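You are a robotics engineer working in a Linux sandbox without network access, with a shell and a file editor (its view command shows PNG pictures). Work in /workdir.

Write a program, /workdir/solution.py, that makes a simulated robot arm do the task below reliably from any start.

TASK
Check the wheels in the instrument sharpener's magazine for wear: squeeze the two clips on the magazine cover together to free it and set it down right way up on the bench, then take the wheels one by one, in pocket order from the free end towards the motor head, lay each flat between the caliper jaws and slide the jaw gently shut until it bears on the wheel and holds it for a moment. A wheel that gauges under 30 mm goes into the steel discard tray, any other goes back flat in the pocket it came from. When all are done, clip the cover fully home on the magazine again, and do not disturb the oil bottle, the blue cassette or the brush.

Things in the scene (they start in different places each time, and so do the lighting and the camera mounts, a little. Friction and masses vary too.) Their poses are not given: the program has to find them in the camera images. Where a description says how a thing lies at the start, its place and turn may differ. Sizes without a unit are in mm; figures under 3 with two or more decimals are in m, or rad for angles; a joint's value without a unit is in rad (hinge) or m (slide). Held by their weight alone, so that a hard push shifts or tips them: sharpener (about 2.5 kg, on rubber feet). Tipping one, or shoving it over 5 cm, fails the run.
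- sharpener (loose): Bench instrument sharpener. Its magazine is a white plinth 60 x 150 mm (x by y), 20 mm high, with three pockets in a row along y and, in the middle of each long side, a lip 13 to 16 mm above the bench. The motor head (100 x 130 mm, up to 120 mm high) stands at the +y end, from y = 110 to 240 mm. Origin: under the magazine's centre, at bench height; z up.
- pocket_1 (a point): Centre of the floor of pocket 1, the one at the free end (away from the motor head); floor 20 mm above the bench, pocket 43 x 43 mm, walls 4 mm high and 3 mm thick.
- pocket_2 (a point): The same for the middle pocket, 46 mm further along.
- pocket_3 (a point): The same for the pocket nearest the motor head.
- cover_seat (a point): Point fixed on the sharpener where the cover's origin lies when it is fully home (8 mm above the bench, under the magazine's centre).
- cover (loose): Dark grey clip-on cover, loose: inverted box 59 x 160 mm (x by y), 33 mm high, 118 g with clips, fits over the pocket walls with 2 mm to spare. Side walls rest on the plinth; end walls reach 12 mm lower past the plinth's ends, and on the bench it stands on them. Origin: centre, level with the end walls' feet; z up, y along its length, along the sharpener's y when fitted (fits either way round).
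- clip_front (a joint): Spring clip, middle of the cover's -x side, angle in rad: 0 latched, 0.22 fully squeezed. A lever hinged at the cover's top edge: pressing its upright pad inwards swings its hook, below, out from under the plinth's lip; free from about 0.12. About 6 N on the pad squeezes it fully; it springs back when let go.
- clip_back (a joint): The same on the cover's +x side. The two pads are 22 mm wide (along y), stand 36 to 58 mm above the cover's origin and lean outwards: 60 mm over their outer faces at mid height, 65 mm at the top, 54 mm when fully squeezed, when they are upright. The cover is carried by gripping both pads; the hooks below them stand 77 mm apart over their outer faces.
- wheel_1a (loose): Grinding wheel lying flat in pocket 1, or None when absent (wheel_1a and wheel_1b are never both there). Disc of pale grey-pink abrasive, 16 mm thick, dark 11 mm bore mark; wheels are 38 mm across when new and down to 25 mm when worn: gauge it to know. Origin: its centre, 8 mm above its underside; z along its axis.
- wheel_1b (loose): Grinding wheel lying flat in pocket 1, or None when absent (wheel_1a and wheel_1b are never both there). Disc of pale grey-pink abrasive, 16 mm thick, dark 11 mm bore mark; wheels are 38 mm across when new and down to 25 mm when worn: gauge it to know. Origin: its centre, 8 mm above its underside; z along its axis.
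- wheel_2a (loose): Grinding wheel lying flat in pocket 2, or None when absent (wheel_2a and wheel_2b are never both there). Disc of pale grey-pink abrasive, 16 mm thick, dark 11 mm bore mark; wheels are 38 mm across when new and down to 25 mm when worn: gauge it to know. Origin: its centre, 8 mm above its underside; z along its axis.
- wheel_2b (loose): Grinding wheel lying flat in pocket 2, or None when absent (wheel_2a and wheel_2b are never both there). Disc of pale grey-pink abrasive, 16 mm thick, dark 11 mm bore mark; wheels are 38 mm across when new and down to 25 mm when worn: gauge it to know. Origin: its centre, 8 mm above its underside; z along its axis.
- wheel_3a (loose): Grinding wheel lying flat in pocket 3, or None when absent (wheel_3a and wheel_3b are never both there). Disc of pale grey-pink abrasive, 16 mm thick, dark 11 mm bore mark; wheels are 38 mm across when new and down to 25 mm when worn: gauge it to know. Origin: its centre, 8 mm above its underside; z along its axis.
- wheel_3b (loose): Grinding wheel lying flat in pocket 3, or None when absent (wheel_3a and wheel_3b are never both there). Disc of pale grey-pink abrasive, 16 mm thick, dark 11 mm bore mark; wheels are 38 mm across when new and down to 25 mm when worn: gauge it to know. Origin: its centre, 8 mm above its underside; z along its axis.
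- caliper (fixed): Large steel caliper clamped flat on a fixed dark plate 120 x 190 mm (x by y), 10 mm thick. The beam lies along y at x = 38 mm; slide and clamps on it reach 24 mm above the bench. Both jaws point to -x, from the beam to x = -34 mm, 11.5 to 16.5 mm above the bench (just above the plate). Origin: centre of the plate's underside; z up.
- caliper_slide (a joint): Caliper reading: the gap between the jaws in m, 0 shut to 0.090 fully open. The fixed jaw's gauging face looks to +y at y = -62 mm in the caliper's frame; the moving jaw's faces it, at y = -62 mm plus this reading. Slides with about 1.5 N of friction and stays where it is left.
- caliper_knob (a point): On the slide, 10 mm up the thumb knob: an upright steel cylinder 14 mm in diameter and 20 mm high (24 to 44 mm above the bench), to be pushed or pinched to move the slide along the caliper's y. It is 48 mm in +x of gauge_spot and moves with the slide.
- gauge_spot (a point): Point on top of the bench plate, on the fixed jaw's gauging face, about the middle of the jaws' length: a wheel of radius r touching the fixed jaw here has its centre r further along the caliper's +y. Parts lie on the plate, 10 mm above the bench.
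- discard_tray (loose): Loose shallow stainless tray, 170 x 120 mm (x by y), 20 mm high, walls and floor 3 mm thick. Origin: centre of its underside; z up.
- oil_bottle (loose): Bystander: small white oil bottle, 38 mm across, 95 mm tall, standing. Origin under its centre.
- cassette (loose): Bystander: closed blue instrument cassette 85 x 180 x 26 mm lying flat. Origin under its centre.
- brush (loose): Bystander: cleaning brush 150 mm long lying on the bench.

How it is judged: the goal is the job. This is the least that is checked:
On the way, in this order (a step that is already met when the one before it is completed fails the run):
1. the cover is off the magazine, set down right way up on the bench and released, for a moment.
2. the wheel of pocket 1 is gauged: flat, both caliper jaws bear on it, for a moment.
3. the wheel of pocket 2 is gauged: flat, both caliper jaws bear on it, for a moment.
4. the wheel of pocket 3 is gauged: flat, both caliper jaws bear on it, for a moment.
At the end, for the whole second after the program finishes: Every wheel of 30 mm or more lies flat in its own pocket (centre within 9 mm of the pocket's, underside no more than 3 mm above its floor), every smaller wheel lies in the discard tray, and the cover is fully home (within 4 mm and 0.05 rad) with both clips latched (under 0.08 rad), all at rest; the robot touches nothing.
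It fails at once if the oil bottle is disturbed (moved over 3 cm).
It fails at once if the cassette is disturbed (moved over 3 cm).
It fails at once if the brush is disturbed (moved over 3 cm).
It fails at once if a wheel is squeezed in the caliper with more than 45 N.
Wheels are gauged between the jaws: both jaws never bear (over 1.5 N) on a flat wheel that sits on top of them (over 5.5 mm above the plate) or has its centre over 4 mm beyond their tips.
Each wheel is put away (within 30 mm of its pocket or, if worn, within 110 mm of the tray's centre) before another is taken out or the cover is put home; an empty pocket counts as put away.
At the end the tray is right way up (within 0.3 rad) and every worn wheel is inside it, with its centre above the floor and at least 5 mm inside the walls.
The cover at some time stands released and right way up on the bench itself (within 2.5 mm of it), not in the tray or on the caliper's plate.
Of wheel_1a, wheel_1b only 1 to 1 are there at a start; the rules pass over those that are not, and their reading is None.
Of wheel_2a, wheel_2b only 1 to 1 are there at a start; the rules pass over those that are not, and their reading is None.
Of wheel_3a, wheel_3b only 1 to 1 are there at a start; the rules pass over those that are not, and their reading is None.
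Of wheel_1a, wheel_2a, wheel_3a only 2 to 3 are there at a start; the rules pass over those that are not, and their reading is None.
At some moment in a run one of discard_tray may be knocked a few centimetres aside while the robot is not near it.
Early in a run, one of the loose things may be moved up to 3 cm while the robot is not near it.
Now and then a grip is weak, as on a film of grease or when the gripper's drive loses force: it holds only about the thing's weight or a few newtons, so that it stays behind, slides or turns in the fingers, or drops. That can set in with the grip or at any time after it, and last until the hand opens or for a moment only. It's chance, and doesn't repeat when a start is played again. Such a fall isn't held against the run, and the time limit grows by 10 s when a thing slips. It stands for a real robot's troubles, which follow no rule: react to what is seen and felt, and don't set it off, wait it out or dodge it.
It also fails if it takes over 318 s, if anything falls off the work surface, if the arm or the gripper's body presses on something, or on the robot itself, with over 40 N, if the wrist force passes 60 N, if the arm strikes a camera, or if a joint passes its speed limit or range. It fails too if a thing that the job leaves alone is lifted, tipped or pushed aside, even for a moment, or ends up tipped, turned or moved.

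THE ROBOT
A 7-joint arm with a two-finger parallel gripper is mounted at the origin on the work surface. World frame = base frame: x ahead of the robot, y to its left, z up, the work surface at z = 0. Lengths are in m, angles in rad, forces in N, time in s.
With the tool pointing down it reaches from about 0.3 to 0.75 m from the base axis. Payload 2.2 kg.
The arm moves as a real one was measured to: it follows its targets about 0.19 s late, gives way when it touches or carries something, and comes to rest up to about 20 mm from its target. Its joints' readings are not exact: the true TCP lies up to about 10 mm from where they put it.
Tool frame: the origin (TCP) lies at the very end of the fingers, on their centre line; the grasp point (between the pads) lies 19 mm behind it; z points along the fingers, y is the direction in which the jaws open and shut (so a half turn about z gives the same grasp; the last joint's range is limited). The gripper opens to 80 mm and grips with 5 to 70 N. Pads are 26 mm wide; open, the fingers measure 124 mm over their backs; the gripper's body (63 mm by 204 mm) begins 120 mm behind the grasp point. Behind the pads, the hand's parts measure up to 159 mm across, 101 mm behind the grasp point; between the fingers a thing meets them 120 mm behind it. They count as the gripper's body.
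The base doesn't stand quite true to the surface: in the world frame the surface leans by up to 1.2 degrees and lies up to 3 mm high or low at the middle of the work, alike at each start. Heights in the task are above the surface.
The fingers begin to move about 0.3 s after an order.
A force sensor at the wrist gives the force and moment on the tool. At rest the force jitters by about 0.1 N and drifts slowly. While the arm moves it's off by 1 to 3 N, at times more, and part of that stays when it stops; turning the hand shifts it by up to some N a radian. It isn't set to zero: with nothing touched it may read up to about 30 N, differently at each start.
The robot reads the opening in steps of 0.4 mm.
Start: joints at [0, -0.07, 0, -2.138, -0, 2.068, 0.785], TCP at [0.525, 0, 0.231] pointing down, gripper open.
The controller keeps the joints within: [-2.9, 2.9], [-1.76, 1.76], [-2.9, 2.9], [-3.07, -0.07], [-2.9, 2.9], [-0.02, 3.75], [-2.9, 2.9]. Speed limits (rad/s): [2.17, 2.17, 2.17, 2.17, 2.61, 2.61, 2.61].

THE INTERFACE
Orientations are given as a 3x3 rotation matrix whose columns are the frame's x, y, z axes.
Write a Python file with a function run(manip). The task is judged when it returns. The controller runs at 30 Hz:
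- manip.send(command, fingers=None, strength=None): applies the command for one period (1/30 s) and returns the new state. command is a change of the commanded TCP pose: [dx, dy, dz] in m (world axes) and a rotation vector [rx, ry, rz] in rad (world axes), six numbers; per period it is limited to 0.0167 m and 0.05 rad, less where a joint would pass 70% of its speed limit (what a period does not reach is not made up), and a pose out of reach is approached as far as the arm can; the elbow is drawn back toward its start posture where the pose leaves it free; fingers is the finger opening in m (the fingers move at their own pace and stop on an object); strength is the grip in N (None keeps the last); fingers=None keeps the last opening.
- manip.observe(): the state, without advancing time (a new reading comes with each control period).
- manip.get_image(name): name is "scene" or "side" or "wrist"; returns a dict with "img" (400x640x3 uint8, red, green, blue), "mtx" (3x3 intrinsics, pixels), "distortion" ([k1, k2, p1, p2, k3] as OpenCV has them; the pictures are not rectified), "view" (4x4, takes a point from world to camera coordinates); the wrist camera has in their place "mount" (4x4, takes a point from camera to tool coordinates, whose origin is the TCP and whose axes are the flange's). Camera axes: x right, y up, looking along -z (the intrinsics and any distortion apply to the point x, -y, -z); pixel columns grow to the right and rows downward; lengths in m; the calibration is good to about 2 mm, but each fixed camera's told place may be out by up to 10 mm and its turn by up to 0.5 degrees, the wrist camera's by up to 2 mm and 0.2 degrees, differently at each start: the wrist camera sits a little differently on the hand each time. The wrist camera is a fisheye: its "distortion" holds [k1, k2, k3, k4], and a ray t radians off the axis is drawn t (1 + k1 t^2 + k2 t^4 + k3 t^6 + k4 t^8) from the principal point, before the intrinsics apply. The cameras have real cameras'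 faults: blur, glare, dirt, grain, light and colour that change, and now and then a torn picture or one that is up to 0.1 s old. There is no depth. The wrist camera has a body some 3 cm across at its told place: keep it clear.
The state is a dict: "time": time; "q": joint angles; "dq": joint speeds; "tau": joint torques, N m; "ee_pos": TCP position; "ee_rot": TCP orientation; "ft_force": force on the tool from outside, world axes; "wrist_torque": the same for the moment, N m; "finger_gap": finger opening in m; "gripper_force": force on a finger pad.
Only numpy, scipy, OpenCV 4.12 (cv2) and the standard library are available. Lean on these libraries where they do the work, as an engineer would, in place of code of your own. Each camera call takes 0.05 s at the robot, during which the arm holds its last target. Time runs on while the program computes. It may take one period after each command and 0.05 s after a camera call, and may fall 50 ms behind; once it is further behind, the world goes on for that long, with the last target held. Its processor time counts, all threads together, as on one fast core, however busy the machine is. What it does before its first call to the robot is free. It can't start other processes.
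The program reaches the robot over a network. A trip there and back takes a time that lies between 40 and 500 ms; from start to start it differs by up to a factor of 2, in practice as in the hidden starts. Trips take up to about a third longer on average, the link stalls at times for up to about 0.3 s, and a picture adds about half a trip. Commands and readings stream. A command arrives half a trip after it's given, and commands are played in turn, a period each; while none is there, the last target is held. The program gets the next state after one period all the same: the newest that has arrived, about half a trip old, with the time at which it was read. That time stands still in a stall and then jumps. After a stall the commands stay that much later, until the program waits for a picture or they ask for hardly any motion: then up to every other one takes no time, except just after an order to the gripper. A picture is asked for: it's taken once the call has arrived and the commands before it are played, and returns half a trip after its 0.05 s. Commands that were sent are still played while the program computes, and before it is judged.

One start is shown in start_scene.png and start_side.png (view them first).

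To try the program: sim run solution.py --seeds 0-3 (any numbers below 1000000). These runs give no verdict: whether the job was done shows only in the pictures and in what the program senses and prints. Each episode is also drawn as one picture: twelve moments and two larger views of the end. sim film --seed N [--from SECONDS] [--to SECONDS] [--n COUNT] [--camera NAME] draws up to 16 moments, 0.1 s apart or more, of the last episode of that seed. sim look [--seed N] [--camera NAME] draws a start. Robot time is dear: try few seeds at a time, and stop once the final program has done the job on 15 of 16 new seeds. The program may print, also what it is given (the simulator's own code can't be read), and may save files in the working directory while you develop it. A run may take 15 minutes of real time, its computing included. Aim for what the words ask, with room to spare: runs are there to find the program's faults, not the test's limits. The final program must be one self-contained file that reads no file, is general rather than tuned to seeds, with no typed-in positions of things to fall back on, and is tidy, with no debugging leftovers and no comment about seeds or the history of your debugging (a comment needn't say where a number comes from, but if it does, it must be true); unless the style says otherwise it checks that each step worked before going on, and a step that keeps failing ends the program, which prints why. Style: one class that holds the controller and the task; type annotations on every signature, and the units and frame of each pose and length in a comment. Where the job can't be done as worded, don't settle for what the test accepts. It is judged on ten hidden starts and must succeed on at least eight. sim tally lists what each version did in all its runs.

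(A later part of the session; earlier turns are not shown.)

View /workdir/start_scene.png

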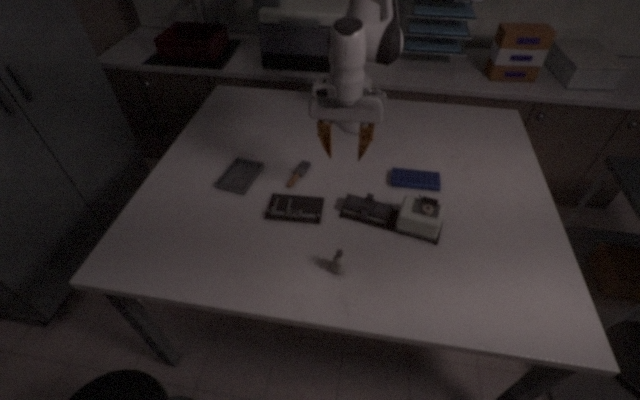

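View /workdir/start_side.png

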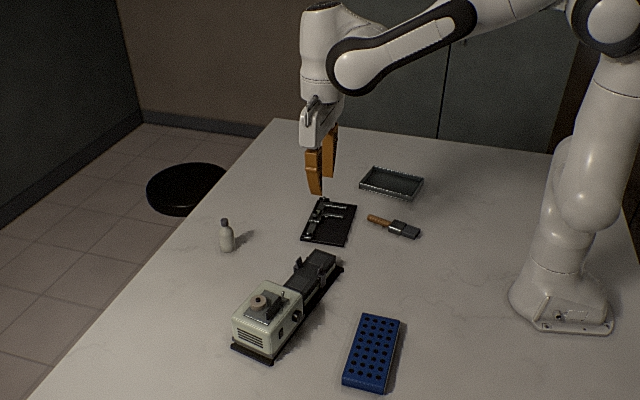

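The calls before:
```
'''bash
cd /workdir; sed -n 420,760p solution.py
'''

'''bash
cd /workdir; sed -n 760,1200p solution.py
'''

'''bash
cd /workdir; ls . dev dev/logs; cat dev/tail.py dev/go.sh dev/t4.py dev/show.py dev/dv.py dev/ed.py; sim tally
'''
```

```text
    return None


def room_map_mm(views: Sequence[View], origin: Array, half: Array, step: float) -> Array:
    """Distance (mm) to the nearest thing or unseen spot, on the grid that `flatten` makes."""
    seen = np.zeros(2 * half[::-1] + 1, bool)
    marked = seen.copy()
    for view in views:
        smooth = np.log(cv2.GaussianBlur(view.colour, (0, 0), 1.6).astype(np.float32) + 20)
        flat = flatten(view, smooth, origin, 0, half, step)
        shown = cv2.erode(flatten(view, view.clear, origin, 0, half, step), np.ones((5, 5))) > 0
        seen |= shown
        marked |= shown & (cv2.morphologyEx(flat, cv2.MORPH_GRADIENT, np.ones((3, 3))).max(2) > 0.2)
    return cv2.distanceTransform(np.uint8(seen & ~marked), cv2.DIST_L2, 5) * step / MM


# -------------------------------------------------------------------------------------------------
# The arm

# Modified Denavit-Hartenberg rows (a in m, d in m, alpha in rad).
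LINKS = [(0, 0.333, 0), (0, 0, -np.pi / 2), (0, 0.316, np.pi / 2), (0.0825, 0, np.pi / 2),
         (-0.0825, 0.384, -np.pi / 2), (0, 0, np.pi / 2), (0.088, 0, np.pi / 2)]
FLANGE_LENGTH, TOOL_LENGTH = 0.107, 0.2053  # m along the last axis: to the flange, on to the TCP
# The arm is drawn to its target by a spring in each joint and one at the flange, against dry
# friction and some steady loads. The figures were fitted to its readings in test moves.
JOINT_SPRING = np.diag([40.0, 30, 50, 25, 35, 25, 10])  # N m/rad
FLANGE_SPRING = np.diag([400.0, 400, 400, 15, 15, 15])  # N/m and N m/rad
JOINT_FRICTION = np.array([0.55, 1.18, 0.45, 0.92, 0.6, 0.85, 0.43])  # N m
JOINT_LOAD = np.array([-0.05, -0.66, 0.19, 0.12, 0.02, 0.07, 0.13])  # N m
HAND_WEIGHT = 1.5  # N, the part of it that the arm does not carry by itself
HAND_MOMENT = np.array([-0.37, -0.12, 0])  # N m, weight times its place in the tool frame
ARM_DELAY = 7  # periods from a command to the first reading that shows it
ARM_LAG = 0.19  # s
JOINT_STEP = 0.62 * PERIOD * np.array([2.17] * 4 + [2.61] * 3)  # rad, the most in one period
REACH = (0.28, 0.80)  # m from the base axis


def jacobians(joints: Array) -> tuple[Array, Array]:
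    """The 6x7 Jacobians (world axes) of the TCP and of the flange."""
    link, axes, origins = np.eye(4), [], []
    for (a, d, alpha), angle in zip(LINKS, joints):
        ca, sa, c, s = np.cos(alpha), np.sin(alpha), np.cos(angle), np.sin(angle)
        link = link @ np.array([[c, -s, 0, a], [s * ca, c * ca, -sa, -d * sa],
                                [s * sa, c * sa, ca, d * ca], [0, 0, 0, 1]])
        axes.append(link[:3, 2])
        origins.append(link[:3, 3])
    tcp, flange = (np.hstack([np.cross(axes, origins[-1] + length * axes[-1] - origins), axes]).T
                   for length in (FLANGE_LENGTH + TOOL_LENGTH, FLANGE_LENGTH))
    return tcp, flange


def reachable_yaw(position: Array, yaw: float) -> float:
    """The hand's yaw at a position (m, world), less half a turn if the last joint needs that."""
    middle = np.arctan2(position[1], position[0]) + np.pi / 4
    offset = wrap(yaw - middle)
    return middle + (offset if abs(offset) < 2.78 else wrap(offset, np.pi))


def within_reach(position: Array) -> Array:
    """The nearest position (m, world) that the hand reaches with ease."""
    radius = np.hypot(*position[:2])
    return np.array([*position[:2] * np.clip(radius, 0.32, 0.73) / radius, position[2]])


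def base_axes(position: Array) -> Array:
    """The outward and the sideways direction from the base (columns, world xy) at a position."""
    x, y = position[:2] / np.hypot(*position[:2])
    return np.array([[x, -y], [y, x]])


# -------------------------------------------------------------------------------------------------
# The task

WORN_BELOW = 0.030  # m, caliper reading
SURVEY_POSITIONS = ((0.40, 0.05, 0.38), (0.60, 0.10, 0.36), (0.54, -0.32, 0.36))  # m, world, TCP
TRAVEL_HEIGHT = 0.118  # m, TCP above the bench: a carried wheel clears the oil bottle
HOVER = 0.045  # m, TCP above a wheel's centre while looking at it
POCKETS = [Place("sharpener", (0, y, 28)) for y in (-46, 0, 46)]
TRAY_PLACES = [Place("tray", (x, y, 11)) for x, y in ((0, 14), (-44, -14), (44, -14))]
JAW_OPEN, JAW_OPEN_ENOUGH = 0.056, 0.048  # m, caliper readings
WHEEL_GRIP_DEPTH = 0.0085  # m, fingertips below a wheel's top
COVER_GRIP_MM = (0, 0, 41)  # TCP in the cover's frame
COVER_CARRY_HEIGHT = 0.055  # m, its origin above the bench: the hooks clear the wheels
FINGER_GIVE = 0.11 * MM  # m per N: the gap reads short by what the fingers bend
TRIES = 5


class WheelCheck:
    """The arm's controller and the wheel check that runs on it."""

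    def __init__(self, manip: Any) -> None:
        self.manip = manip
        picture = manip.get_image("wrist")
        self.state = manip.observe()
        self.fresh = True  # whether the last period brought a new reading
        self.forces = deque([np.array(self.state["ft_force"])], maxlen=8)  # N, world axes
        # Hand poses as the joints read them (world frame, m and rad).
        self.reference = pose_of(self.tool_reading() @ FLIP, 0.0)  # where the hand should be
        self.command = self.reference  # the arm's target: the sum of the commands sent
        self.expected = self.reference  # the reference as late as the arm follows it
        self.in_transit = deque([self.reference] * ARM_DELAY, maxlen=ARM_DELAY)
        self.slip = np.zeros(7)  # share (-1 to 1) of each joint's friction being made up for
        self.bias = np.zeros(7)  # N m, further joint torque being made up for
        # The gripper.
        self.opening, self.strength = 0.08, 20.0  # m, N
        self.held_gap: float | None = None  # m, finger gap when the present grip closed
        self.lost_at: Array | None = None  # m, world: the TCP when that grip came up empty
        # The camera.
        self.mount = picture["mount"] @ FLIP  # camera (OpenCV axes) to tool, m
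        self.maps = cv2.fisheye.initUndistortRectifyMap(
            picture["mtx"], np.array(picture["distortion"], float), np.eye(3), PINHOLE,
            PICTURE_SIZE, cv2.CV_32FC1)
        # The lean (rad, about the base axes) that the joints read when the hand is square to the
        # bench, and the number of pictures it was taken from.
        self.lean, self.lean_count = np.zeros(2), 0
        # The scene: poses (world frame, m and rad) by name, as last seen.
        self.poses: dict[str, Array] = {}
        self.wheel = np.zeros(7)  # pose of the wheel that is being checked
        self.wheel_place: Place | None = None  # where it lies; None if it has gone astray
        self.other_wheels = list(POCKETS)

    def say(self, text: str) -> None:
        """Print a line of the job's record."""
        print(f"{self.state['time']:5.1f} s  {text}")

    # ----- Moving -----

    def tool_reading(self) -> Array:
        """Tool-to-world as the joints read it."""
        tool = np.eye(4)
        tool[:3, :3], tool[:3, 3] = self.state["ee_rot"], self.state["ee_pos"]
        return tool

    def hand_reading(self) -> Array:
        """The hand's pose as the joints read it."""
        return pose_of(self.tool_reading() @ FLIP, self.reference[5])

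    def tcp(self) -> Array:
        """The TCP's position (m, world)."""
        return np.array(self.state["ee_pos"])

    def tool(self) -> Array:
        """Tool-to-world with the lean error of the joint readings taken out."""
        tool = self.tool_reading()
        lean = base_axes(self.tcp()) @ self.lean
        tool[:3, :3] = Rotation.from_rotvec([*-lean, 0]).as_matrix() @ tool[:3, :3]
        return tool

    def bench(self) -> float:
        """The bench's height (m, world) at the sharpener."""
        return self.poses["sharpener"][2]

    def send(self, change: Array) -> None:
        """Play one period with a change of the arm's target (m and rad, world axes)."""
        before = self.state["time"]
        self.state = self.manip.send(change, fingers=self.opening, strength=self.strength)
        self.fresh = self.state["time"] > before
        self.forces.append(np.array(self.state["ft_force"]))
        if (self.held_gap is not None and self.lost_at is None
                and self.state["finger_gap"] < self.held_gap - 5 * MM):
            self.lost_at = self.tcp()

    def track(self, reference: Array, feedback: bool = True) -> None:
        """Servo for one period towards a hand pose, making up for the joints' friction."""
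        velocity = (reference - self.reference) / PERIOD
        self.reference = reference
        expected_velocity = (self.in_transit[0] - self.expected) / ARM_LAG
        self.expected = self.expected + expected_velocity * PERIOD
        self.in_transit.append(reference)
        jacobian, flange = jacobians(self.state["q"])
        inverse = np.linalg.pinv(jacobian)
        spring = JOINT_SPRING + flange.T @ FLANGE_SPRING @ flange
        # In fast moves the error tells more about the link's delay than about the arm.
        weight = feedback / (1 + (np.linalg.norm(expected_velocity[:3]) / 0.04) ** 2
                             + (expected_velocity[5] / 0.15) ** 2)
        error = weight * (self.expected - self.hand_reading())
        error_rate = weight * (expected_velocity - jacobian @ self.state["dq"])
        behind = inverse @ (error + 0.14 * error_rate) * self.fresh
        behind -= np.clip(behind, -6e-4, 6e-4)
        # Each joint is leant on the way it has to go, counting the elbow's drift, which leaves
        # the hand where it is. One that still stays behind gets more.
        drift = self.state["dq"] - inverse @ jacobian @ self.state["dq"]
        urge = behind + 0.2 * inverse @ velocity + 0.4 * drift
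        self.slip = np.clip(self.slip + 1300 * PERIOD * urge, -1, 1)
        stuck = self.slip * behind > 0.98 * np.abs(behind)
        self.bias += PERIOD * (stuck * (spring @ behind) - 0.15 * self.bias)
        hand_load = (HAND_WEIGHT * flange[2]
                     + np.cross(self.state["ee_rot"] @ HAND_MOMENT, UP) @ flange[3:])
        torque = 0.8 * JOINT_FRICTION * self.slip + self.bias + JOINT_LOAD + hand_load
        step = reference + jacobian @ np.linalg.solve(spring, torque) + 0.4 * error - self.command
        step /= max(1, np.abs(inverse @ step / JOINT_STEP).max(),
                    np.linalg.norm(step[:3]) / 0.016, np.linalg.norm(step[3:]) / 0.048)
        turn = matrix(self.command + step)[:3, :3] @ matrix(self.command)[:3, :3].T
        self.command = self.command + step
        self.send(np.concatenate([step[:3], Rotation.from_matrix(turn).as_rotvec()]))

    def wait(self, seconds: float) -> None:
        """Hold the arm's target, without correcting it."""
        for _ in range(round(seconds / PERIOD)):
            self.send(np.zeros(6))

    def stay_here(self) -> None:
        """Take the hand's present pose as the reference, as after a contact has moved it."""
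        self.reference = self.expected = self.hand_reading()
        self.in_transit.extend([self.reference] * ARM_DELAY)

    def ease_off(self) -> None:
        """After a touch, stop pressing."""
        self.stay_here()
        self.slip[:] = 0
        for _ in range(4):
            self.track(self.reference, feedback=False)

    def move(self, position: Array, yaw: float | None = None, lean: Sequence[float] = (0, 0),
             speed: float = 0.28) -> None:
        """Move the TCP straight to a position (m, world), at up to `speed` m/s."""
        if not REACH[0] < np.hypot(*position[:2]) < REACH[1]:
            raise RuntimeError(f"the place {np.round(position, 3)} m is out of reach")
        start = self.reference
        change = np.array([*position[:3], *(base_axes(position) @ self.lean + lean),
                           start[5] if yaw is None else yaw]) - start
        distance = np.linalg.norm(change[:3])
        cruise = max(distance / speed, abs(change[5]) / 1.25, np.linalg.norm(change[3:5]) / 0.3)
        ramp = np.clip(np.sqrt(distance / 0.25) + abs(change[5]), 0.15, 0.5)
        ticks = np.arange(1, round((max(cruise, ramp) + ramp) / PERIOD) + 1)
        pace = np.minimum(np.minimum(ticks, ticks[::-1]), ramp / PERIOD)
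        for share in np.cumsum(pace) / pace.sum():
            self.track(start + share * change)

    def settle(self, tolerance: float = 2 * MM, timeout: float = 1.8) -> None:
        """Servo until the hand is at rest within `tolerance` (m) of the reference."""
        recent: deque[Array] = deque(maxlen=4)
        for _ in range(round(timeout / PERIOD)):
            self.track(self.reference)
            if self.fresh:
                # Angles count as the distances they make at the ends of a held thing.
                recent.append((self.hand_reading() - self.reference) * [1, 1, 0.6, 0.03, 0.03, 0.1])
            if (len(recent) == 4 and np.linalg.norm(recent[-1]) < tolerance
                    and np.linalg.norm(recent[-1] - recent[0]) < 0.4 * MM):
                return

    def resting_force(self) -> Array:
        """The force reading (N, world axes) over the last few periods."""
        return np.median(self.forces, axis=0)

    def feel(self, position: Array, speed: float, limit: float, feedback: bool = True) -> bool:
        """Move from rest towards a position (m, world); stop and return True at `limit` N."""
        baseline, start = self.resting_force(), self.reference
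        change = np.concatenate([position[:3] - start[:3], np.zeros(3)])
        distance = max(np.linalg.norm(change), 0.1 * MM)
        count = max(1, round(distance / speed / PERIOD))
        for tick in range(1, count + 13):
            self.track(start + change * min(1, tick / count), feedback)
            force = (self.forces[-1] + self.forces[-2]) / 2 - baseline
            if -force @ change[:3] / distance > limit:
                return True
        return False

    def rise(self, height: float) -> None:
        """Go straight up to a height (m, world), if the TCP is below it."""
        if self.reference[2] < height - 2 * MM:
            lean = self.reference[3:5] - base_axes(self.reference) @ self.lean
            self.move(np.array([*self.reference[:2], height]), lean=lean)

    def travel(self, position: Array, yaw: float) -> None:
        """Go to a position (m, world) and come to rest; long ways lead over everything."""
        far = np.hypot(*(position[:2] - self.reference[:2])) > 0.11
        if far or abs(yaw - self.reference[5]) > 0.6:
            height = self.bench() + TRAVEL_HEIGHT
            self.rise(height - 8 * MM)
            self.move(np.array([*position[:2], max(height, position[2])]), yaw)
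        else:
            self.rise(position[2] - 10 * MM)
        if np.linalg.norm(position[:3] - self.reference[:3]) > 0.1 * MM:
            self.move(position, yaw)
        self.settle(3 * MM)

    def set_fingers(self, opening: float, strength: float) -> float:
        """Move the fingers with the arm held, wait until they stop and return their gap (m)."""
        self.opening, self.strength = opening, strength
        start, gaps = self.state["time"], deque(maxlen=4)
        first_gap = self.state["finger_gap"]
        while self.state["time"] < start + 2:
            self.send(np.zeros(6))
            gap = self.state["finger_gap"]
            if self.fresh and abs(gap - first_gap) > MM:
                gaps.append(gap)
            if abs(gap - opening) < 1.5 * MM or (len(gaps) == 4 and np.ptp(gaps) < 0.5 * MM):
                break
        return self.state["finger_gap"]

    def grip(self, strength: float) -> float:
        """Close the fingers, start watching the grip and return the width (m) of what they hold."""
        self.held_gap, self.lost_at = None, None
        self.held_gap = self.set_fingers(0.0, strength)
        self.stay_here()
        return self.held_gap + FINGER_GIVE * self.state["gripper_force"]

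    def release(self, opening: float) -> None:
        """Open the fingers to `opening` (m) where the hand is."""
        self.held_gap = None
        self.set_fingers(opening, self.strength)
        self.stay_here()

    # ----- Seeing -----

    def look(self) -> View:
        """Take a wrist picture; again if the hand moved meanwhile, as a picture may be old."""
        for _ in range(4):
            before = self.tcp()
            picture = self.manip.get_image("wrist")
            self.state = self.manip.observe()
            if np.linalg.norm(self.tcp() - before) < 0.8 * MM:
                break
        return make_view(picture, self.maps, self.tool(), self.mount, self.state["finger_gap"])

    def learn_lean(self, view: View, shape: Shape, pose: Array) -> View:
        """Refine the lean error from a thing that stands level; return the view corrected."""
        fit = refine(view, shape, pose, LEANING)
        if fit.score < 0.7:
            return view
        before = self.tool()
        self.lean_count += 1
        self.lean += base_axes(self.tcp()).T @ fit.pose[3:5] / min(self.lean_count, 3)
        return view._replace(camera=self.tool() @ np.linalg.inv(before) @ view.camera)

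    def locate(self, name: str, shape: Shape | None = None, span: float = 0.016,
               learn: bool = False) -> View:
        """Update the pose of a level thing, expected within `span` (m), from a new picture.

        With `learn` the picture also serves to refine the lean error.
        """
        shape = shape or SHAPES[name]
        for attempt in range(TRIES):
            if attempt > 1:
                self.rise(self.tcp()[2] + 0.04)
                self.settle()
            view = self.look()
            guess = level_pose(self.poses[name], *self.poses[name][5:])
            fit = match(view, shape, guess, span + 0.02 * attempt, LEANING if learn else LEVEL)
            if learn:
```

```text
            if learn:
                view = self.learn_lean(view, shape, fit.pose)
                fit = match(view, shape, level_pose(fit.pose, *fit.pose[5:]), 0.01)
            if fit.score > GOOD_FIT:
                self.poses[name] = level_pose(fit.pose, *fit.pose[5:])
                return view
        raise RuntimeError(f"cannot make out the {name}")

    def survey(self) -> list[View]:
        """Look the bench over from above and find the caliper, the sharpener and the tray."""
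        views = []
        for position in SURVEY_POSITIONS:
            self.move(np.array(position), 0.0, speed=0.35)
            self.settle(10 * MM)
            views.append(self.look())
        taken: list[tuple[Array, float]] = []
        for name, shape, turn in (("caliper", PLATE, 1.2), ("sharpener", CLOSED_SHARPENER, 1.2),
                                  ("tray", TRAY, np.pi / 2)):
            found = [search(view, shape, level_pose(view.camera[:3, 3] * (1, 1, 0) - (0.07, 0, 0)),
                            (0.22, 0.4), np.arange(-turn, turn, 0.08), 5 * MM, taken)
                     for view in views]
            best = int(np.argmax([fit.score for fit in found]))
            if found[best].score < 0.3:
                raise RuntimeError(f"cannot find the {name}")
            pose = refine(views[best], shape, found[best].pose, (0.01, 0.01, 0, 0, 0, 0.05, 0)).pose
            self.poses[name] = pose
            taken.append((pose, 0.10))
            if name == "sharpener":
                taken.append((to_world(pose, (0, 160, 0)), 0.10))
            self.say(f"{name} at {np.round(pose[:2], 3)} m, turned {pose[5]:.2f} rad")
        return views

    def hand_yaw(self, name: str) -> float:
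        """The hand's yaw (rad) for work at a thing.

        The fingers close across the magazine and across the caliper's beam, with the camera over
        the motor head and over the fixed jaw.
        """
        if name == "sharpener":
            return reachable_yaw(self.poses[name], self.poses[name][5] + np.pi / 2)
        return reachable_yaw(self.poses[name], self.poses["caliper"][5] - np.pi / 2)

    # ----- The cover -----

    def choose_parking(self, views: Sequence[View]) -> Array:
        """A pose for the cover on bare bench, with a clear way there from the magazine."""
        origin, step, half = self.poses["sharpener"], 4 * MM, np.array([95, 70])
        room_mm = room_map_mm(views, origin, half, step)
        outline_mm = np.array([(x, y) for x in (-40, 0, 40) for y in range(-80, 81, 20)])

        def room_at(x_mm: float, y_mm: float) -> float:
            cells = np.round((outline_mm + (x_mm, y_mm)) * MM / step).astype(int) + half
            return room_mm[cells[:, 1], cells[:, 0]].min()

        best, best_merit = None, -np.inf
        for x in (*range(-300, -120, 10), *range(130, 301, 10)):
            for y in range(-150, min(abs(x) // 4, 70), 10):
                position = to_world(origin, (x, y, 0))
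                if room_at(x, y) < 10 or not 0.32 < np.hypot(*position[:2]) < 0.72:
                    continue
                way = min(room_at(x * share, y * share)
                          for share in np.linspace(130 / abs(x), 1, 5))
                merit = min(room_at(x, y), 50) + min(way, 15) - 0.05 * np.hypot(x, y)
                if merit > best_merit:
                    best, best_merit = level_pose(position, origin[5]), merit
        if best is None:
            raise RuntimeError("there is no room on the bench for the cover")
        return best

    def seat(self, lift: float = 0.0) -> Array:
        """The cover's pose when it is `lift` (m) above home."""
        sharpener = self.poses["sharpener"]
        return level_pose(to_world(sharpener, (0, 0, 8)) + lift * UP, sharpener[5])

    def find_cover(self) -> View:
        """Hover over the cover, wherever it was left or has fallen, and update its pose."""
        self.opening = 0.08
        for attempt in range(TRIES):
            guess = self.poses["cover"]
            yaw = self.hand_yaw("sharpener")
            yaw += wrap(guess[5] + np.pi / 2 - yaw, np.pi)
            height = max(guess[2] + 0.105, self.bench() + 0.105 + 0.04 * attempt)
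            self.travel(np.array([*guess[:2], height]) - 0.01 * heading(yaw), yaw)
            view = self.look()
            fit = match(view, COVER, guess, 0.016, LEANING)
            if fit.score < 0.75:
                starts = [search(view, COVER, level_pose([*guess[:2], self.bench() + z], guess[5]),
                                 (0.12, 0.12), np.arange(-0.8, 0.81, 0.08), 4 * MM).pose
                          for z in (0, 0.015, 0.03)]
                fits = [refine(view, COVER, refine(view, COVER, start, ASKEW, reach).pose, ASKEW)
                        for start in starts for reach in (8, 16)]
                fit = max([fit, *fits], key=lambda candidate: candidate.score)
            if fit.score > GOOD_FIT:
                self.poses["cover"] = fit.pose
                if np.hypot(*(fit.pose[:2] - self.tcp()[:2])) < 0.035:
                    return view
        raise RuntimeError("cannot find the cover right way up")

    def grip_cover(self) -> bool:
        """Squeeze the clips of the cover, just seen from above, and lift it clear."""
        cover = self.poses["cover"]
        yaw = self.reference[5] + wrap(cover[5] + np.pi / 2 - self.reference[5], np.pi)
        self.move(to_world(cover, (0, 0, 66)), yaw, cover[3:5])
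        self.settle(1.5 * MM)
        if self.feel(to_world(cover, COVER_GRIP_MM), 0.04, 6):
            self.say("the fingers met something above the clips")
            self.ease_off()
            return False
        self.settle(1.5 * MM, 0.5)
        width = self.grip(30)
        if abs(width - 0.054) > 2.5 * MM:
            self.say(f"the clips are not squeezed: they measure {width / MM:.1f} mm")
        elif self.feel(self.tcp() + 0.018 * UP, 0.035, 10):
            self.say("the cover does not come free")
            self.ease_off()
        elif self.lost_at is not None:
            self.say("the cover stayed behind")
        else:
            self.rise(self.bench() + COVER_CARRY_HEIGHT + COVER_GRIP_MM[2] * MM)
            self.settle()
            return True
        self.release(0.08)
        return False

    def see_held_cover(self, view: View) -> Array | None:
        """The pose of the cover if it sits properly in the hand, else None."""
        hand = pose_of(self.tool() @ FLIP, self.reference[5])
        guess = np.array([*to_world(hand, -np.array(COVER_GRIP_MM)), *hand[3:5],
                          hand[5] - np.pi / 2, 0])
        fit = refine(view, COVER, guess, (0.003, 0.003, 0.004, 0.05, 0.05, 0.02, 0), 10)
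        offset_mm = to_local_mm(guess, fit.pose)
        if (self.lost_at is not None or fit.score < GOOD_FIT or abs(offset_mm[2]) > 7
                or np.hypot(*(fit.pose[3:5] - hand[3:5])) > 0.1
                or self.state["finger_gap"] > 0.056):
            return None
        return fit.pose

    def carry_cover(self, held: Array, target: Array) -> None:
        """Move the hand so that the cover, just seen at pose `held`, comes to pose `target`."""
        target = level_pose(target, held[5] + wrap(target[5] - held[5], np.pi))
        hand = pose_of(matrix(target) @ np.linalg.inv(matrix(held)) @ self.tool() @ FLIP,
                       self.reference[5])
        self.move(hand[:3], hand[5], hand[3:5], speed=0.15)

    def let_go_of_cover(self, meant: Array) -> None:
        """Open the hand, and note the cover at the pose `meant` or under the place where it fell."""
        if self.lost_at is not None:
            self.say("the cover slipped out of the fingers")
            meant = level_pose([*self.lost_at[:2], self.bench()], meant[5])
        self.poses["cover"] = meant
        self.release(0.08)

    def park_cover(self, parking: Array) -> None:
        """Stand the cover, which is in the hand, on the bench at the pose `parking`."""
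        held = self.see_held_cover(self.look())
        if held is not None:
            # The fingers centre the cover, so what it seems off centre is the camera's error.
            centred = self.tool()
            self.carry_cover(held, parking + [0, 0, COVER_CARRY_HEIGHT, 0, 0, 0, 0])
            self.mount[1, 3] -= apply(np.linalg.inv(centred), held[:3])[1]
            self.move(self.reference[:3] - (COVER_CARRY_HEIGHT - 0.016) * UP)
        elif self.lost_at is None:
            self.say("the cover has shifted in the fingers")
            self.rise(self.tcp()[2] + 0.02)
            self.move(np.array([*parking[:2], self.reference[2]]), self.hand_yaw("sharpener"),
                      speed=0.1)
        if self.lost_at is None:
            self.settle(3 * MM)
            self.feel(np.array([*self.reference[:2], parking[2] + 0.03]), 0.02, 3.5)
            self.ease_off()
        self.let_go_of_cover(parking)

    def seat_cover(self, parking: Array) -> None:
        """Lower the cover, which is in the hand, over the magazine and let its clips go."""
        for lift in (COVER_CARRY_HEIGHT - 0.008, 0.020, 0.019, 0.019, 0.019):
            view = self.look()
            held = self.see_held_cover(view)
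            if held is None:
                self.rise(self.bench() + COVER_CARRY_HEIGHT + COVER_GRIP_MM[2] * MM)
                self.settle()
                self.park_cover(parking)
                return
            if lift < 0.03:
                hide_thing(view, COVER, held)
                fit = match(view, SHARPENER_BASE, self.poses["sharpener"], 0.01,
                            (0.003, 0.003, 0.0003, 0, 0, 0.02, 0))
                if fit.score > GOOD_FIT:
                    self.poses["sharpener"] = fit.pose
                ends = to_local_mm(self.seat(), to_world(held, [(0, -80, 0), (0, 80, 0)]))
                if (np.abs(ends[:, 0]).max() < 0.8 and abs(ends[:, 1].sum()) < 1.6
                        and ends[:, 2].max() < 25):
                    break
            self.carry_cover(held, self.seat(lift))
            self.settle(0.8 * MM)
        self.feel(self.reference[:3] - 0.028 * UP, 0.016, 4)
        self.ease_off()
        self.let_go_of_cover(self.seat())

    def cover_is_home(self, view: View) -> bool:
        """Whether the cover, just seen in a view, is on its seat with both clips sprung back."""
        cover = self.poses["cover"]
        if np.linalg.norm(cover[:3] - self.seat()[:3]) > 0.006:
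            return False
        base = view._replace(clear=view.clear.copy())
        hide_thing(base, COVER, cover)
        sharpener = refine(base, SHARPENER_BASE, self.poses["sharpener"],
                           (0.003, 0.003, 0.0003, 0, 0, 0.02, 0)).pose
        offset_mm = to_local_mm(sharpener, cover) - (0, 0, 8)
        pressed_mm = [refine(view, CLIP, cover + [0, 0, 0, 0, 0, turn, 1.5 * MM],
                             (0,) * 6 + (0.003,), 5).pose[6] / MM for turn in (0, np.pi)]
        self.say(f"the cover is {np.round(offset_mm, 1)} mm from home, "
                 f"its clips are pressed in by {np.round(pressed_mm, 1)} mm")
        return bool(np.abs(offset_mm).max() < 2.8 and max(pressed_mm) < 1.8)

    def take_cover_off(self, views: Sequence[View]) -> Array:
        """Unclip the cover and stand it on the bench; return the pose it was given there."""
        self.opening = 0.08
        self.travel(to_world(self.poses["sharpener"], (0, -10, 120)), self.hand_yaw("sharpener"))
        self.locate("sharpener", CLOSED_SHARPENER, 0.04, learn=True)
        self.poses["cover"] = self.seat()
        parking = self.choose_parking(views)
        for _ in range(TRIES + 1):
            self.find_cover()
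            cover = self.poses["cover"]
            if (np.hypot(*(cover[:2] - parking[:2])) < 0.02 and abs(cover[2] - parking[2]) < 0.009
                    and np.hypot(*cover[3:5]) < 0.06):
                self.say("the cover stands on the bench")
                return parking
            if self.grip_cover():
                self.park_cover(parking)
        raise RuntimeError("cannot get the cover off the magazine and onto the bench")

    def put_cover_on(self, parking: Array) -> None:
        """Clip the cover home on the magazine."""
        for _ in range(TRIES + 1):
            if self.cover_is_home(self.find_cover()):
                return
            if self.grip_cover():
                self.seat_cover(parking)
        raise RuntimeError("cannot clip the cover home")

    # ----- The caliper -----

    def read_caliper(self, learn: bool = False) -> tuple[float, View]:
        """Update the caliper's pose from a new picture; return its reading (m) and the picture."""
        for _ in range(TRIES):
            view = self.locate("caliper", learn=learn)
            pose = self.poses["caliper"].copy()
            slide = search(view, SLIDE, level_pose(to_world(pose, (0, 45, 0)), pose[5]),
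                           (0, 0.046), [0], MM)
            pose[6] = to_local_mm(pose, slide.pose)[1] * MM
            fit = refine(view, CALIPER, pose, LEVEL[:6] + (0.003,))
            if fit.score > GOOD_FIT and slide.score > 0.2:
                self.poses["caliper"] = level_pose(fit.pose, *fit.pose[5:])
                return fit.pose[6], view
        raise RuntimeError("cannot read the caliper")

    def knob(self, height_mm: float) -> Array:
        """World position (m) on the thumb knob's axis, at a height above the bench."""
        caliper = self.poses["caliper"]
        return to_world(caliper, (38, caliper[6] / MM - 22, height_mm))

    def pinch_knob(self) -> None:
        """Take the thumb knob between the fingertips."""
        for _ in range(TRIES):
            self.opening = 0.03
            self.travel(self.knob(72) - 0.015 * heading(self.hand_yaw("caliper")),
                        self.hand_yaw("caliper"))
            self.read_caliper(learn=True)
            self.move(self.knob(50), self.hand_yaw("caliper"))
            self.settle()
            if self.feel(self.knob(31), 0.04, 6):
                self.ease_off()
            elif abs(self.grip(20) - 0.014) < 3 * MM:
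                return
            self.say("the fingers missed the knob")
            self.release(0.03)
        raise RuntimeError("cannot pinch the caliper's knob")

    def push_slide(self, reading: float, speed: float, limit: float) -> bool:
        """With the knob pinched, slide towards a reading (m); True if stopped by `limit` N."""
        caliper = self.poses["caliper"]
        way = (reading - caliper[6]) * heading(caliper[5] + np.pi / 2)
        return self.feel(self.tcp() + way, speed, limit, feedback=False)

    def open_jaw(self) -> None:
        """Slide the jaw open far enough for any wheel, and let go of the knob."""
        for _ in range(TRIES):
            if self.held_gap is None:
                self.pinch_knob()
            if self.push_slide(JAW_OPEN, 0.04, 25):
                self.ease_off()
            self.release(0.03)
            self.rise(self.knob(60)[2])
            self.settle(4 * MM)
            if self.read_caliper()[0] > JAW_OPEN_ENOUGH:
                return
            self.say("the jaw did not come open")
        raise RuntimeError("cannot open the caliper")

    def shut_jaw(self) -> float | None:
        """Slide the jaw gently onto the wheel; return the reading (m) if it held the wheel."""
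        self.pinch_knob()
        self.wait(0.2)
        baseline, diameter = self.resting_force(), 2 * self.wheel[6]
        self.push_slide(diameter - 0.02, 0.016, 6.5)
        self.wait(1.2)
        reading, view = self.read_caliper()
        caliper = self.poses["caliper"]
        force = (self.resting_force() - baseline) @ heading(caliper[5] + np.pi / 2)
        self.ease_off()
        between = level_pose(to_world(caliper, (-10, reading / MM / 2 - 62, 18)), 0, reading / 2)
        wheel = match_bore(view, between, 0.014)
        off_centre_mm = to_local_mm(caliper, wheel.pose)[1] - to_local_mm(caliper, between)[1]
        self.say(f"the jaw bears with {force:.1f} N at {reading / MM:.1f} mm "
                 f"{diameter / MM:.1f} {off_centre_mm:.1f} {wheel.score:.2f}")
        if (force < 5 or self.lost_at is not None or abs(reading - diameter) > 2.5 * MM
                or wheel.score < GOOD_FIT or abs(off_centre_mm) > 1.5):
            return None
        self.wheel = wheel.pose
        self.wheel_place = Place("caliper", to_local_mm(caliper, wheel.pose))
        return reading

    # ----- The wheels -----

    def position_of(self, place: Place) -> Array:
        """World position (m) of a place."""
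        return to_world(self.poses[place.thing], place.spot_mm)

    def look_at_place(self, place: Place) -> View:
        """Hover over a place and update the pose of the thing it is on."""
        in_tray = place.thing == "tray"
        height = TRAVEL_HEIGHT if in_tray else HOVER
        self.travel(self.position_of(place) + height * UP, self.hand_yaw(place.thing))
        return self.locate(place.thing, span=0.07 if in_tray else 0.016)

    def find_wheel(self) -> None:
        """Hover over the wheel that is being checked and update its pose."""
        self.opening = 2 * self.wheel[6] + 0.014
        if self.wheel_place is not None:
            for _ in range(2):
                view = self.look_at_place(self.wheel_place)
                self.wheel = level_pose(self.position_of(self.wheel_place), 0, self.wheel[6])
                fit = match_bore(view, self.wheel, 0.014)
                if fit.score > GOOD_FIT:
                    self.wheel = fit.pose
                    return
            self.say("the wheel is not where it was left")
            self.wheel_place = None
        self.hunt_wheel()

    def hunt_wheel(self) -> None:
        """Look for a wheel that has gone astray, round where it was last, and fix its pose."""
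        self.opening = 0.08
        yaw = reachable_yaw(self.wheel, self.reference[5])
        ahead, centre = heading(yaw), np.array([*self.wheel[:2], self.bench()])
        aside = np.cross(UP, ahead)
        others = [self.position_of(place) for place in self.other_wheels]
        self.rise(self.bench() + 0.14)
        for x, y in ((0, 0), (-0.17, 0), (0.17, 0), (0, 0.22), (0, -0.22), (-0.17, 0.22),
                     (0.17, 0.22), (0.17, -0.22), (-0.17, -0.22)):
            middle = within_reach(centre + (x - 0.04) * ahead + y * aside) + 0.04 * ahead
            self.travel(middle - 0.04 * ahead + 0.19 * UP, reachable_yaw(middle, yaw))
            view = self.look()
            hide_thing(view, OPEN_SHARPENER._replace(solids=OPEN_SHARPENER.solids[1:2]),
                       self.poses["sharpener"])
            found = spot_wheel(view, level_pose(middle + 0.015 * UP, yaw, self.wheel[6]), others)
            if found is not None and self.fix_wheel(found, yaw):
                return
        raise RuntimeError("cannot find the wheel lying flat anywhere near where it fell")

    def fix_wheel(self, guess: Array, yaw: float) -> bool:
        """Find the height of a wheel seen near a pose by viewing it from two sides."""
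        yaw, sightings = reachable_yaw(guess, yaw), []
        for back in (0.11, 0.0):
            over = np.array([*guess[:2], self.bench() + 0.135]) - back * heading(yaw)
            self.travel(within_reach(over), yaw)
            view = self.look()
            fit = match_bore(view, guess, 0.018)
            if fit.score < GOOD_FIT:
                return False
            guess = fit.pose
            sightings.append((view.camera[:3, 3], to_world(guess, (0, 0, 8))))
        self.wheel = level_pose(triangulate(sightings) - 0.008 * UP, 0, self.wheel[6])
        self.say(f"found the wheel at {np.round(self.wheel[:3], 3)} m")
        return -0.004 < self.wheel[2] - self.bench() < 0.075

    def free_yaw(self, attempt: int) -> float:
        """A hand yaw (rad) that leaves the fingers room beside a stray wheel; others on retries."""
        things = [(SHAPES[name], pose) for name, pose in self.poses.items()]
        things += [(WHEEL, level_pose(self.position_of(place))) for place in self.other_wheels]
        gap_mm, tip_mm = self.wheel[6] / MM + 6, 8 - WHEEL_GRIP_DEPTH / MM
        fingers_mm = [(x, side * (gap_mm + y), tip_mm + back) for side in (-1, 1)
                      for x in (-15, -7, 0, 7, 15) for y, back in [(-4, 0), *FINGER_PROFILE_MM[:6]]]

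        def crowding(yaw: float) -> float:
            points = to_world(level_pose(self.wheel, yaw), fingers_mm)
            blocked = np.maximum(height_under(things, points) + MM - points[:, 2], 0).sum()
            return blocked + 0.1 * MM * abs(yaw - self.reference[5])

        yaws = [reachable_yaw(self.wheel, self.reference[5] + turn)
                for turn in np.arange(-4, 4) * np.pi / 8]
        return sorted(yaws, key=crowding)[2 * attempt % len(yaws)]

    def pick_wheel(self, attempt: int) -> bool:
        """Take the wheel, just seen from above, by its rim and lift it."""
        self.opening = 2 * self.wheel[6] + 0.014
        if self.wheel_place is None:
            self.travel(self.wheel[:3] + 0.06 * UP, self.free_yaw(attempt))
            fit = match_bore(self.look(), self.wheel, 0.012)
            if fit.score < GOOD_FIT:
                return False
            self.wheel = fit.pose
        top = self.wheel[:3] + 0.008 * UP
        if self.wheel_place is not None and self.wheel_place.thing == "caliper":
            # A small wheel is taken a little off centre, to keep the pads off the fixed jaw.
            clear_mm = FINGER_HALF_WIDTH_MM + 2.5 - 62 - to_local_mm(self.poses["caliper"], top)[1]
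            top += np.clip(clear_mm, 0, 3) * MM * heading(self.poses["caliper"][5] + np.pi / 2)
        self.move(top + 0.007 * UP)
        self.settle()
        if self.feel(top - WHEEL_GRIP_DEPTH * UP, 0.03, 5):
            self.ease_off()
            if self.tcp()[2] > top[2] - 4 * MM:
                self.say("the fingers met something beside the wheel")
                self.wheel_place = None
                return False
        self.settle(1.2 * MM, 0.5)
        width = self.grip(20)
        if not 0.021 < width < 0.042:
            self.say(f"the fingers closed to {width / MM:.1f} mm, which is no wheel")
            self.release(0.054)
            self.wheel_place = None
            return False
        self.wheel[6] = width / 2
        self.grip_height = self.wheel[2] - self.tcp()[2]
        self.move(self.reference[:3] + 0.022 * UP, speed=0.08)
        self.wait(0.2)
        return True

    def lay_wheel(self, place: Place) -> bool:
        """Lay the wheel, which is in the hand, on a place; True if it came down level there."""
```

```text
.:
dev
pics
solution.py
start_scene.png
start_side.png

dev:
armsim.py
bundle.py
common.py
ctl.py
dv.py
ed.py
fric.py
go.sh
logs
m1.png
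m2.png
osc.py
p1_vision.py
p2_task.py
pay.py
probe1.pkl
probe1.py
probe2.pkl
probe2.py
show.py
srch.py
sysid.py
sysid2.py
sysid3.py
sysid4.py
t1.py
t2.py
t3.py
t4.py
tail.py
tr.py
try.py
tunable.py
tune.py
vis0.py

dev/logs:
000_32ab.pkl
001_32ab.pkl
002_32ab.pkl


# ---- development harness: logs pictures, fits and states ----
import pickle as _pk, sys as _sys, traceback as _tb, hashlib as _hl
np.set_printoptions(precision=3, suppress=True, linewidth=200)
_LOG = dict(pics=[], steps=[], fits=[], said=[])
_refine0, _run0 = refine, run
def refine(view, shape, start, slack, reach=6.0):
    f = _refine0(view, shape, start, slack, reach)
    name = next((k for k, v in globals().items() if v is shape), '?')
    _LOG['fits'].append((len(_LOG['pics']) - 1, name, start.copy(), f.pose.copy(), f.score, view.camera.copy()))
    return f
_init0 = WheelCheck.__init__
def _init(self, m):
    m.job = self; _init0(self, m)
WheelCheck.__init__ = _init
class _M:
    def __init__(s, m): s.m = m; s.job = None
    def observe(s): return s.m.observe()
    def send(s, c, fingers=None, strength=None):
        if _INJECT: fingers, strength = _INJECT(s.job, fingers, strength)
        st = s.m.send(c, fingers=fingers, strength=strength)
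        _LOG['steps'].append((st, s.job.reference.copy(), s.job.command.copy(), s.job.bias.copy(), fingers)); return st
    def get_image(s, n):
        im = s.m.get_image(n); f = _sys._getframe(1); w = []
        while f and len(w) < 5: w.append(f.f_code.co_name); f = f.f_back
        _LOG['pics'].append((n, im, s.m.observe(), '<'.join(w[1:]), getattr(s.job, 'lean', np.zeros(2)).copy())); return im
_INJECT = None
def run(manip):
    try: _run0(_M(manip))
    except Exception: print(_tb.format_exc())
    finally:
        _LOG['end'] = [manip.get_image(n) for n in ('side',)]
        key = _hl.md5(_LOG['pics'][0][1]['mount'].tobytes()).hexdigest()[:4]
        import os
        n = len(os.listdir('dev/logs')); fn = f'dev/logs/{n:03d}_{key}.pkl'
        while os.path.exists(fn): fn = fn[:-4] + 'x.pkl'
        _pk.dump(_LOG, open(fn, 'wb')); print('log', fn)
#!/bin/bash
cd /workdir; cat solution.py dev/tail.py $2 > dev/try.py; sim run dev/try.py --seeds $1
from show import *
L=load(2);g=[x for x in L['fits'] if x[1]=='TRAY'];ims=[]
out,_=pickle.load(open('probe2.pkl','rb'))
p0=g[0][3].copy();p0[2]=-0.002
VG=[(view(L,i)[0],p0) for i in (3,18,19,20,21,22)]+[(mk(S,*out[i][1:]),np.array([0.4528,-0.4595,-0.002,0,0,2.27,0])) for i in (11,12)]
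VG[0]=(mk(S,*L['pics'][3][1:3]),p0)
for v,p in VG:
    for c in (0.03,0.08,0.2):
        f=S.search(v,S.TRAY,p,(0.09,0.09),np.arange(-0.4,0.41,0.04),0.003,faint=c);f2=S.search(v,S.TRAY,p,(0.09,0.09),np.arange(-0.4,0.41,0.04),0.003,[(f.pose,0.012)],faint=c);print(c,f.pose[[0,1,5]],round(f.score,2),round(f2.score,2),end=' | ')
        if c==0.08: ims.append(cv2.resize(overlay(S,v,[(S.TRAY,f.pose)]),None,fx=.47,fy=.47,interpolation=cv2.INTER_AREA))
    print()
cv2.imwrite('m1.png',tile(ims,4))
for i in (11,23,30,31,32):
    v,f=view(L,i);print(i,f[0][3],S.match(v,S.OPEN_SHARPENER,f[0][3],0.016))
from dv import *
import glob,importlib
sys.path.insert(0,'/workdir');import solution as S
def load(n): return pickle.load(open(sorted(glob.glob(f'/workdir/dev/logs/{int(n):03d}_*.pkl'))[0] if str(n).isdigit() else glob.glob(f'/workdir/dev/logs/{n}*')[0],'rb'))
def view(L,i):
    n,im,s,who,lean=L['pics'][i];v=mk(S,im,s);f=[x for x in L['fits'] if x[0]==i]
    if f: v=v._replace(camera=f[-1][5])
    return v,f
if __name__=='__main__':
    L=load(sys.argv[1])
    if len(sys.argv)==2:
        for i,p in enumerate(L['pics']):
            print(i,round(p[2]['time'],1),p[3],p[4].round(3),[(x[1],round(x[4],2)) for x in L['fits'] if x[0]==i])
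    else:
        ids=eval(sys.argv[2]);k=float(sys.argv[3]) if len(sys.argv)>3 else 1;ims=[]
        for i in ids:
            v,f=view(L,i);last={x[1]:x for x in f if hasattr(S,x[1])}
            if 'CALIPER' in last: last.pop('PLATE',None)
            a=overlay(S,v,[(getattr(S,n),x[3]) for n,x in last.items()] if len(sys.argv)<5 else [],crop=False,k=2)
            a=cv2.resize(a[100:1000,330:1440] if k>0 else a,None,fx=abs(k)/2,fy=abs(k)/2,interpolation=cv2.INTER_AREA)
            cv2.putText(a,f"{i} t={L['pics'][i][2]['time']:.1f} "+' '.join(f'{n[:6]}:{x[4]:.2f}' for n,x in last.items()),(5,18),0,0.5,(255,0,0),1);ims.append(a)
        cv2.imwrite('/workdir/dev/m1.png',tile(ims,max(1,int(2000/ims[0].shape[1]))))
import sys,pickle,time,cv2,numpy as np
np.set_printoptions(precision=4,suppress=True,linewidth=200)
def overlay(S,v,items,crop=True,k=2):
    a=v.colour[...,::-1].astype(np.float32);a=np.clip(255*(a/np.percentile(a[v.clear>0],99))**0.7,0,255).astype(np.uint8)
    a[v.clear==0]=(a[v.clear==0]*0.75).astype(np.uint8)
    a=cv2.resize(a,None,fx=k,fy=k,interpolation=cv2.INTER_CUBIC)
    for sh,pose in items:
        vis=S.visible(v,sh,pose)
        u=S.project(v.camera,S.apply(S.matrix(pose),sh.point+pose[6]*sh.shift))[vis]
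        for p in (u+0.5)*k-0.5: cv2.circle(a,(int(p[0]*16),int(p[1]*16)),int(8*k),(0,0,255),-1,cv2.LINE_AA,4)
    return a[50*k:490*k,170*k:700*k] if crop else a
def tile(ims,n):
    ims=list(ims)
    while len(ims)%n: ims.append(ims[0]*0)
    return np.vstack([np.hstack(ims[i:i+n]) for i in range(0,len(ims),n)])
def mk(S,im,s,mount=None):
    maps=cv2.fisheye.initUndistortRectifyMap(im['mtx'],np.array(im['distortion']),np.eye(3),S.PINHOLE,S.PICTURE_SIZE,cv2.CV_32FC1)
    T=np.eye(4);T[:3,:3]=s['ee_rot'];T[:3,3]=s['ee_pos']
    return S.make_view(im,maps,T,im['mount']@S.FLIP if mount is None else mount,s['finger_gap'])
def edit(pairs,fn='/workdir/solution.py'):
    s=open(fn).read()
    for a,b in pairs:
        assert s.count(a)==1,(s.count(a),a)
        s=s.replace(a,b)
    open(fn,'w').write(s)
version 1, dev/probe1.py: 1 runs, on seeds 0; peak wrist force 2 N, highest fall 0 mm, largest shift of a thing to be left alone 0 mm
version 2, dev/probe2.py: 1 runs, on seeds 0; peak wrist force 18 N, highest fall 0 mm, largest shift of a thing to be left alone 0 mm
version 3, dev/try.py: 1 runs, on seeds 1; peak wrist force 9 N, highest fall 0 mm, largest shift of a thing to be left alone 0 mm
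version 4, dev/try.py: 1 runs, on seeds 1; peak wrist force 9 N, highest fall 0 mm, largest shift of a thing to be left alone 0 mm
version 5, dev/try.py: 1 runs, on seeds 1; peak wrist force 9 N, highest fall 0 mm, largest shift of a thing to be left alone 0 mm
The program as it stands hasn't run.
```

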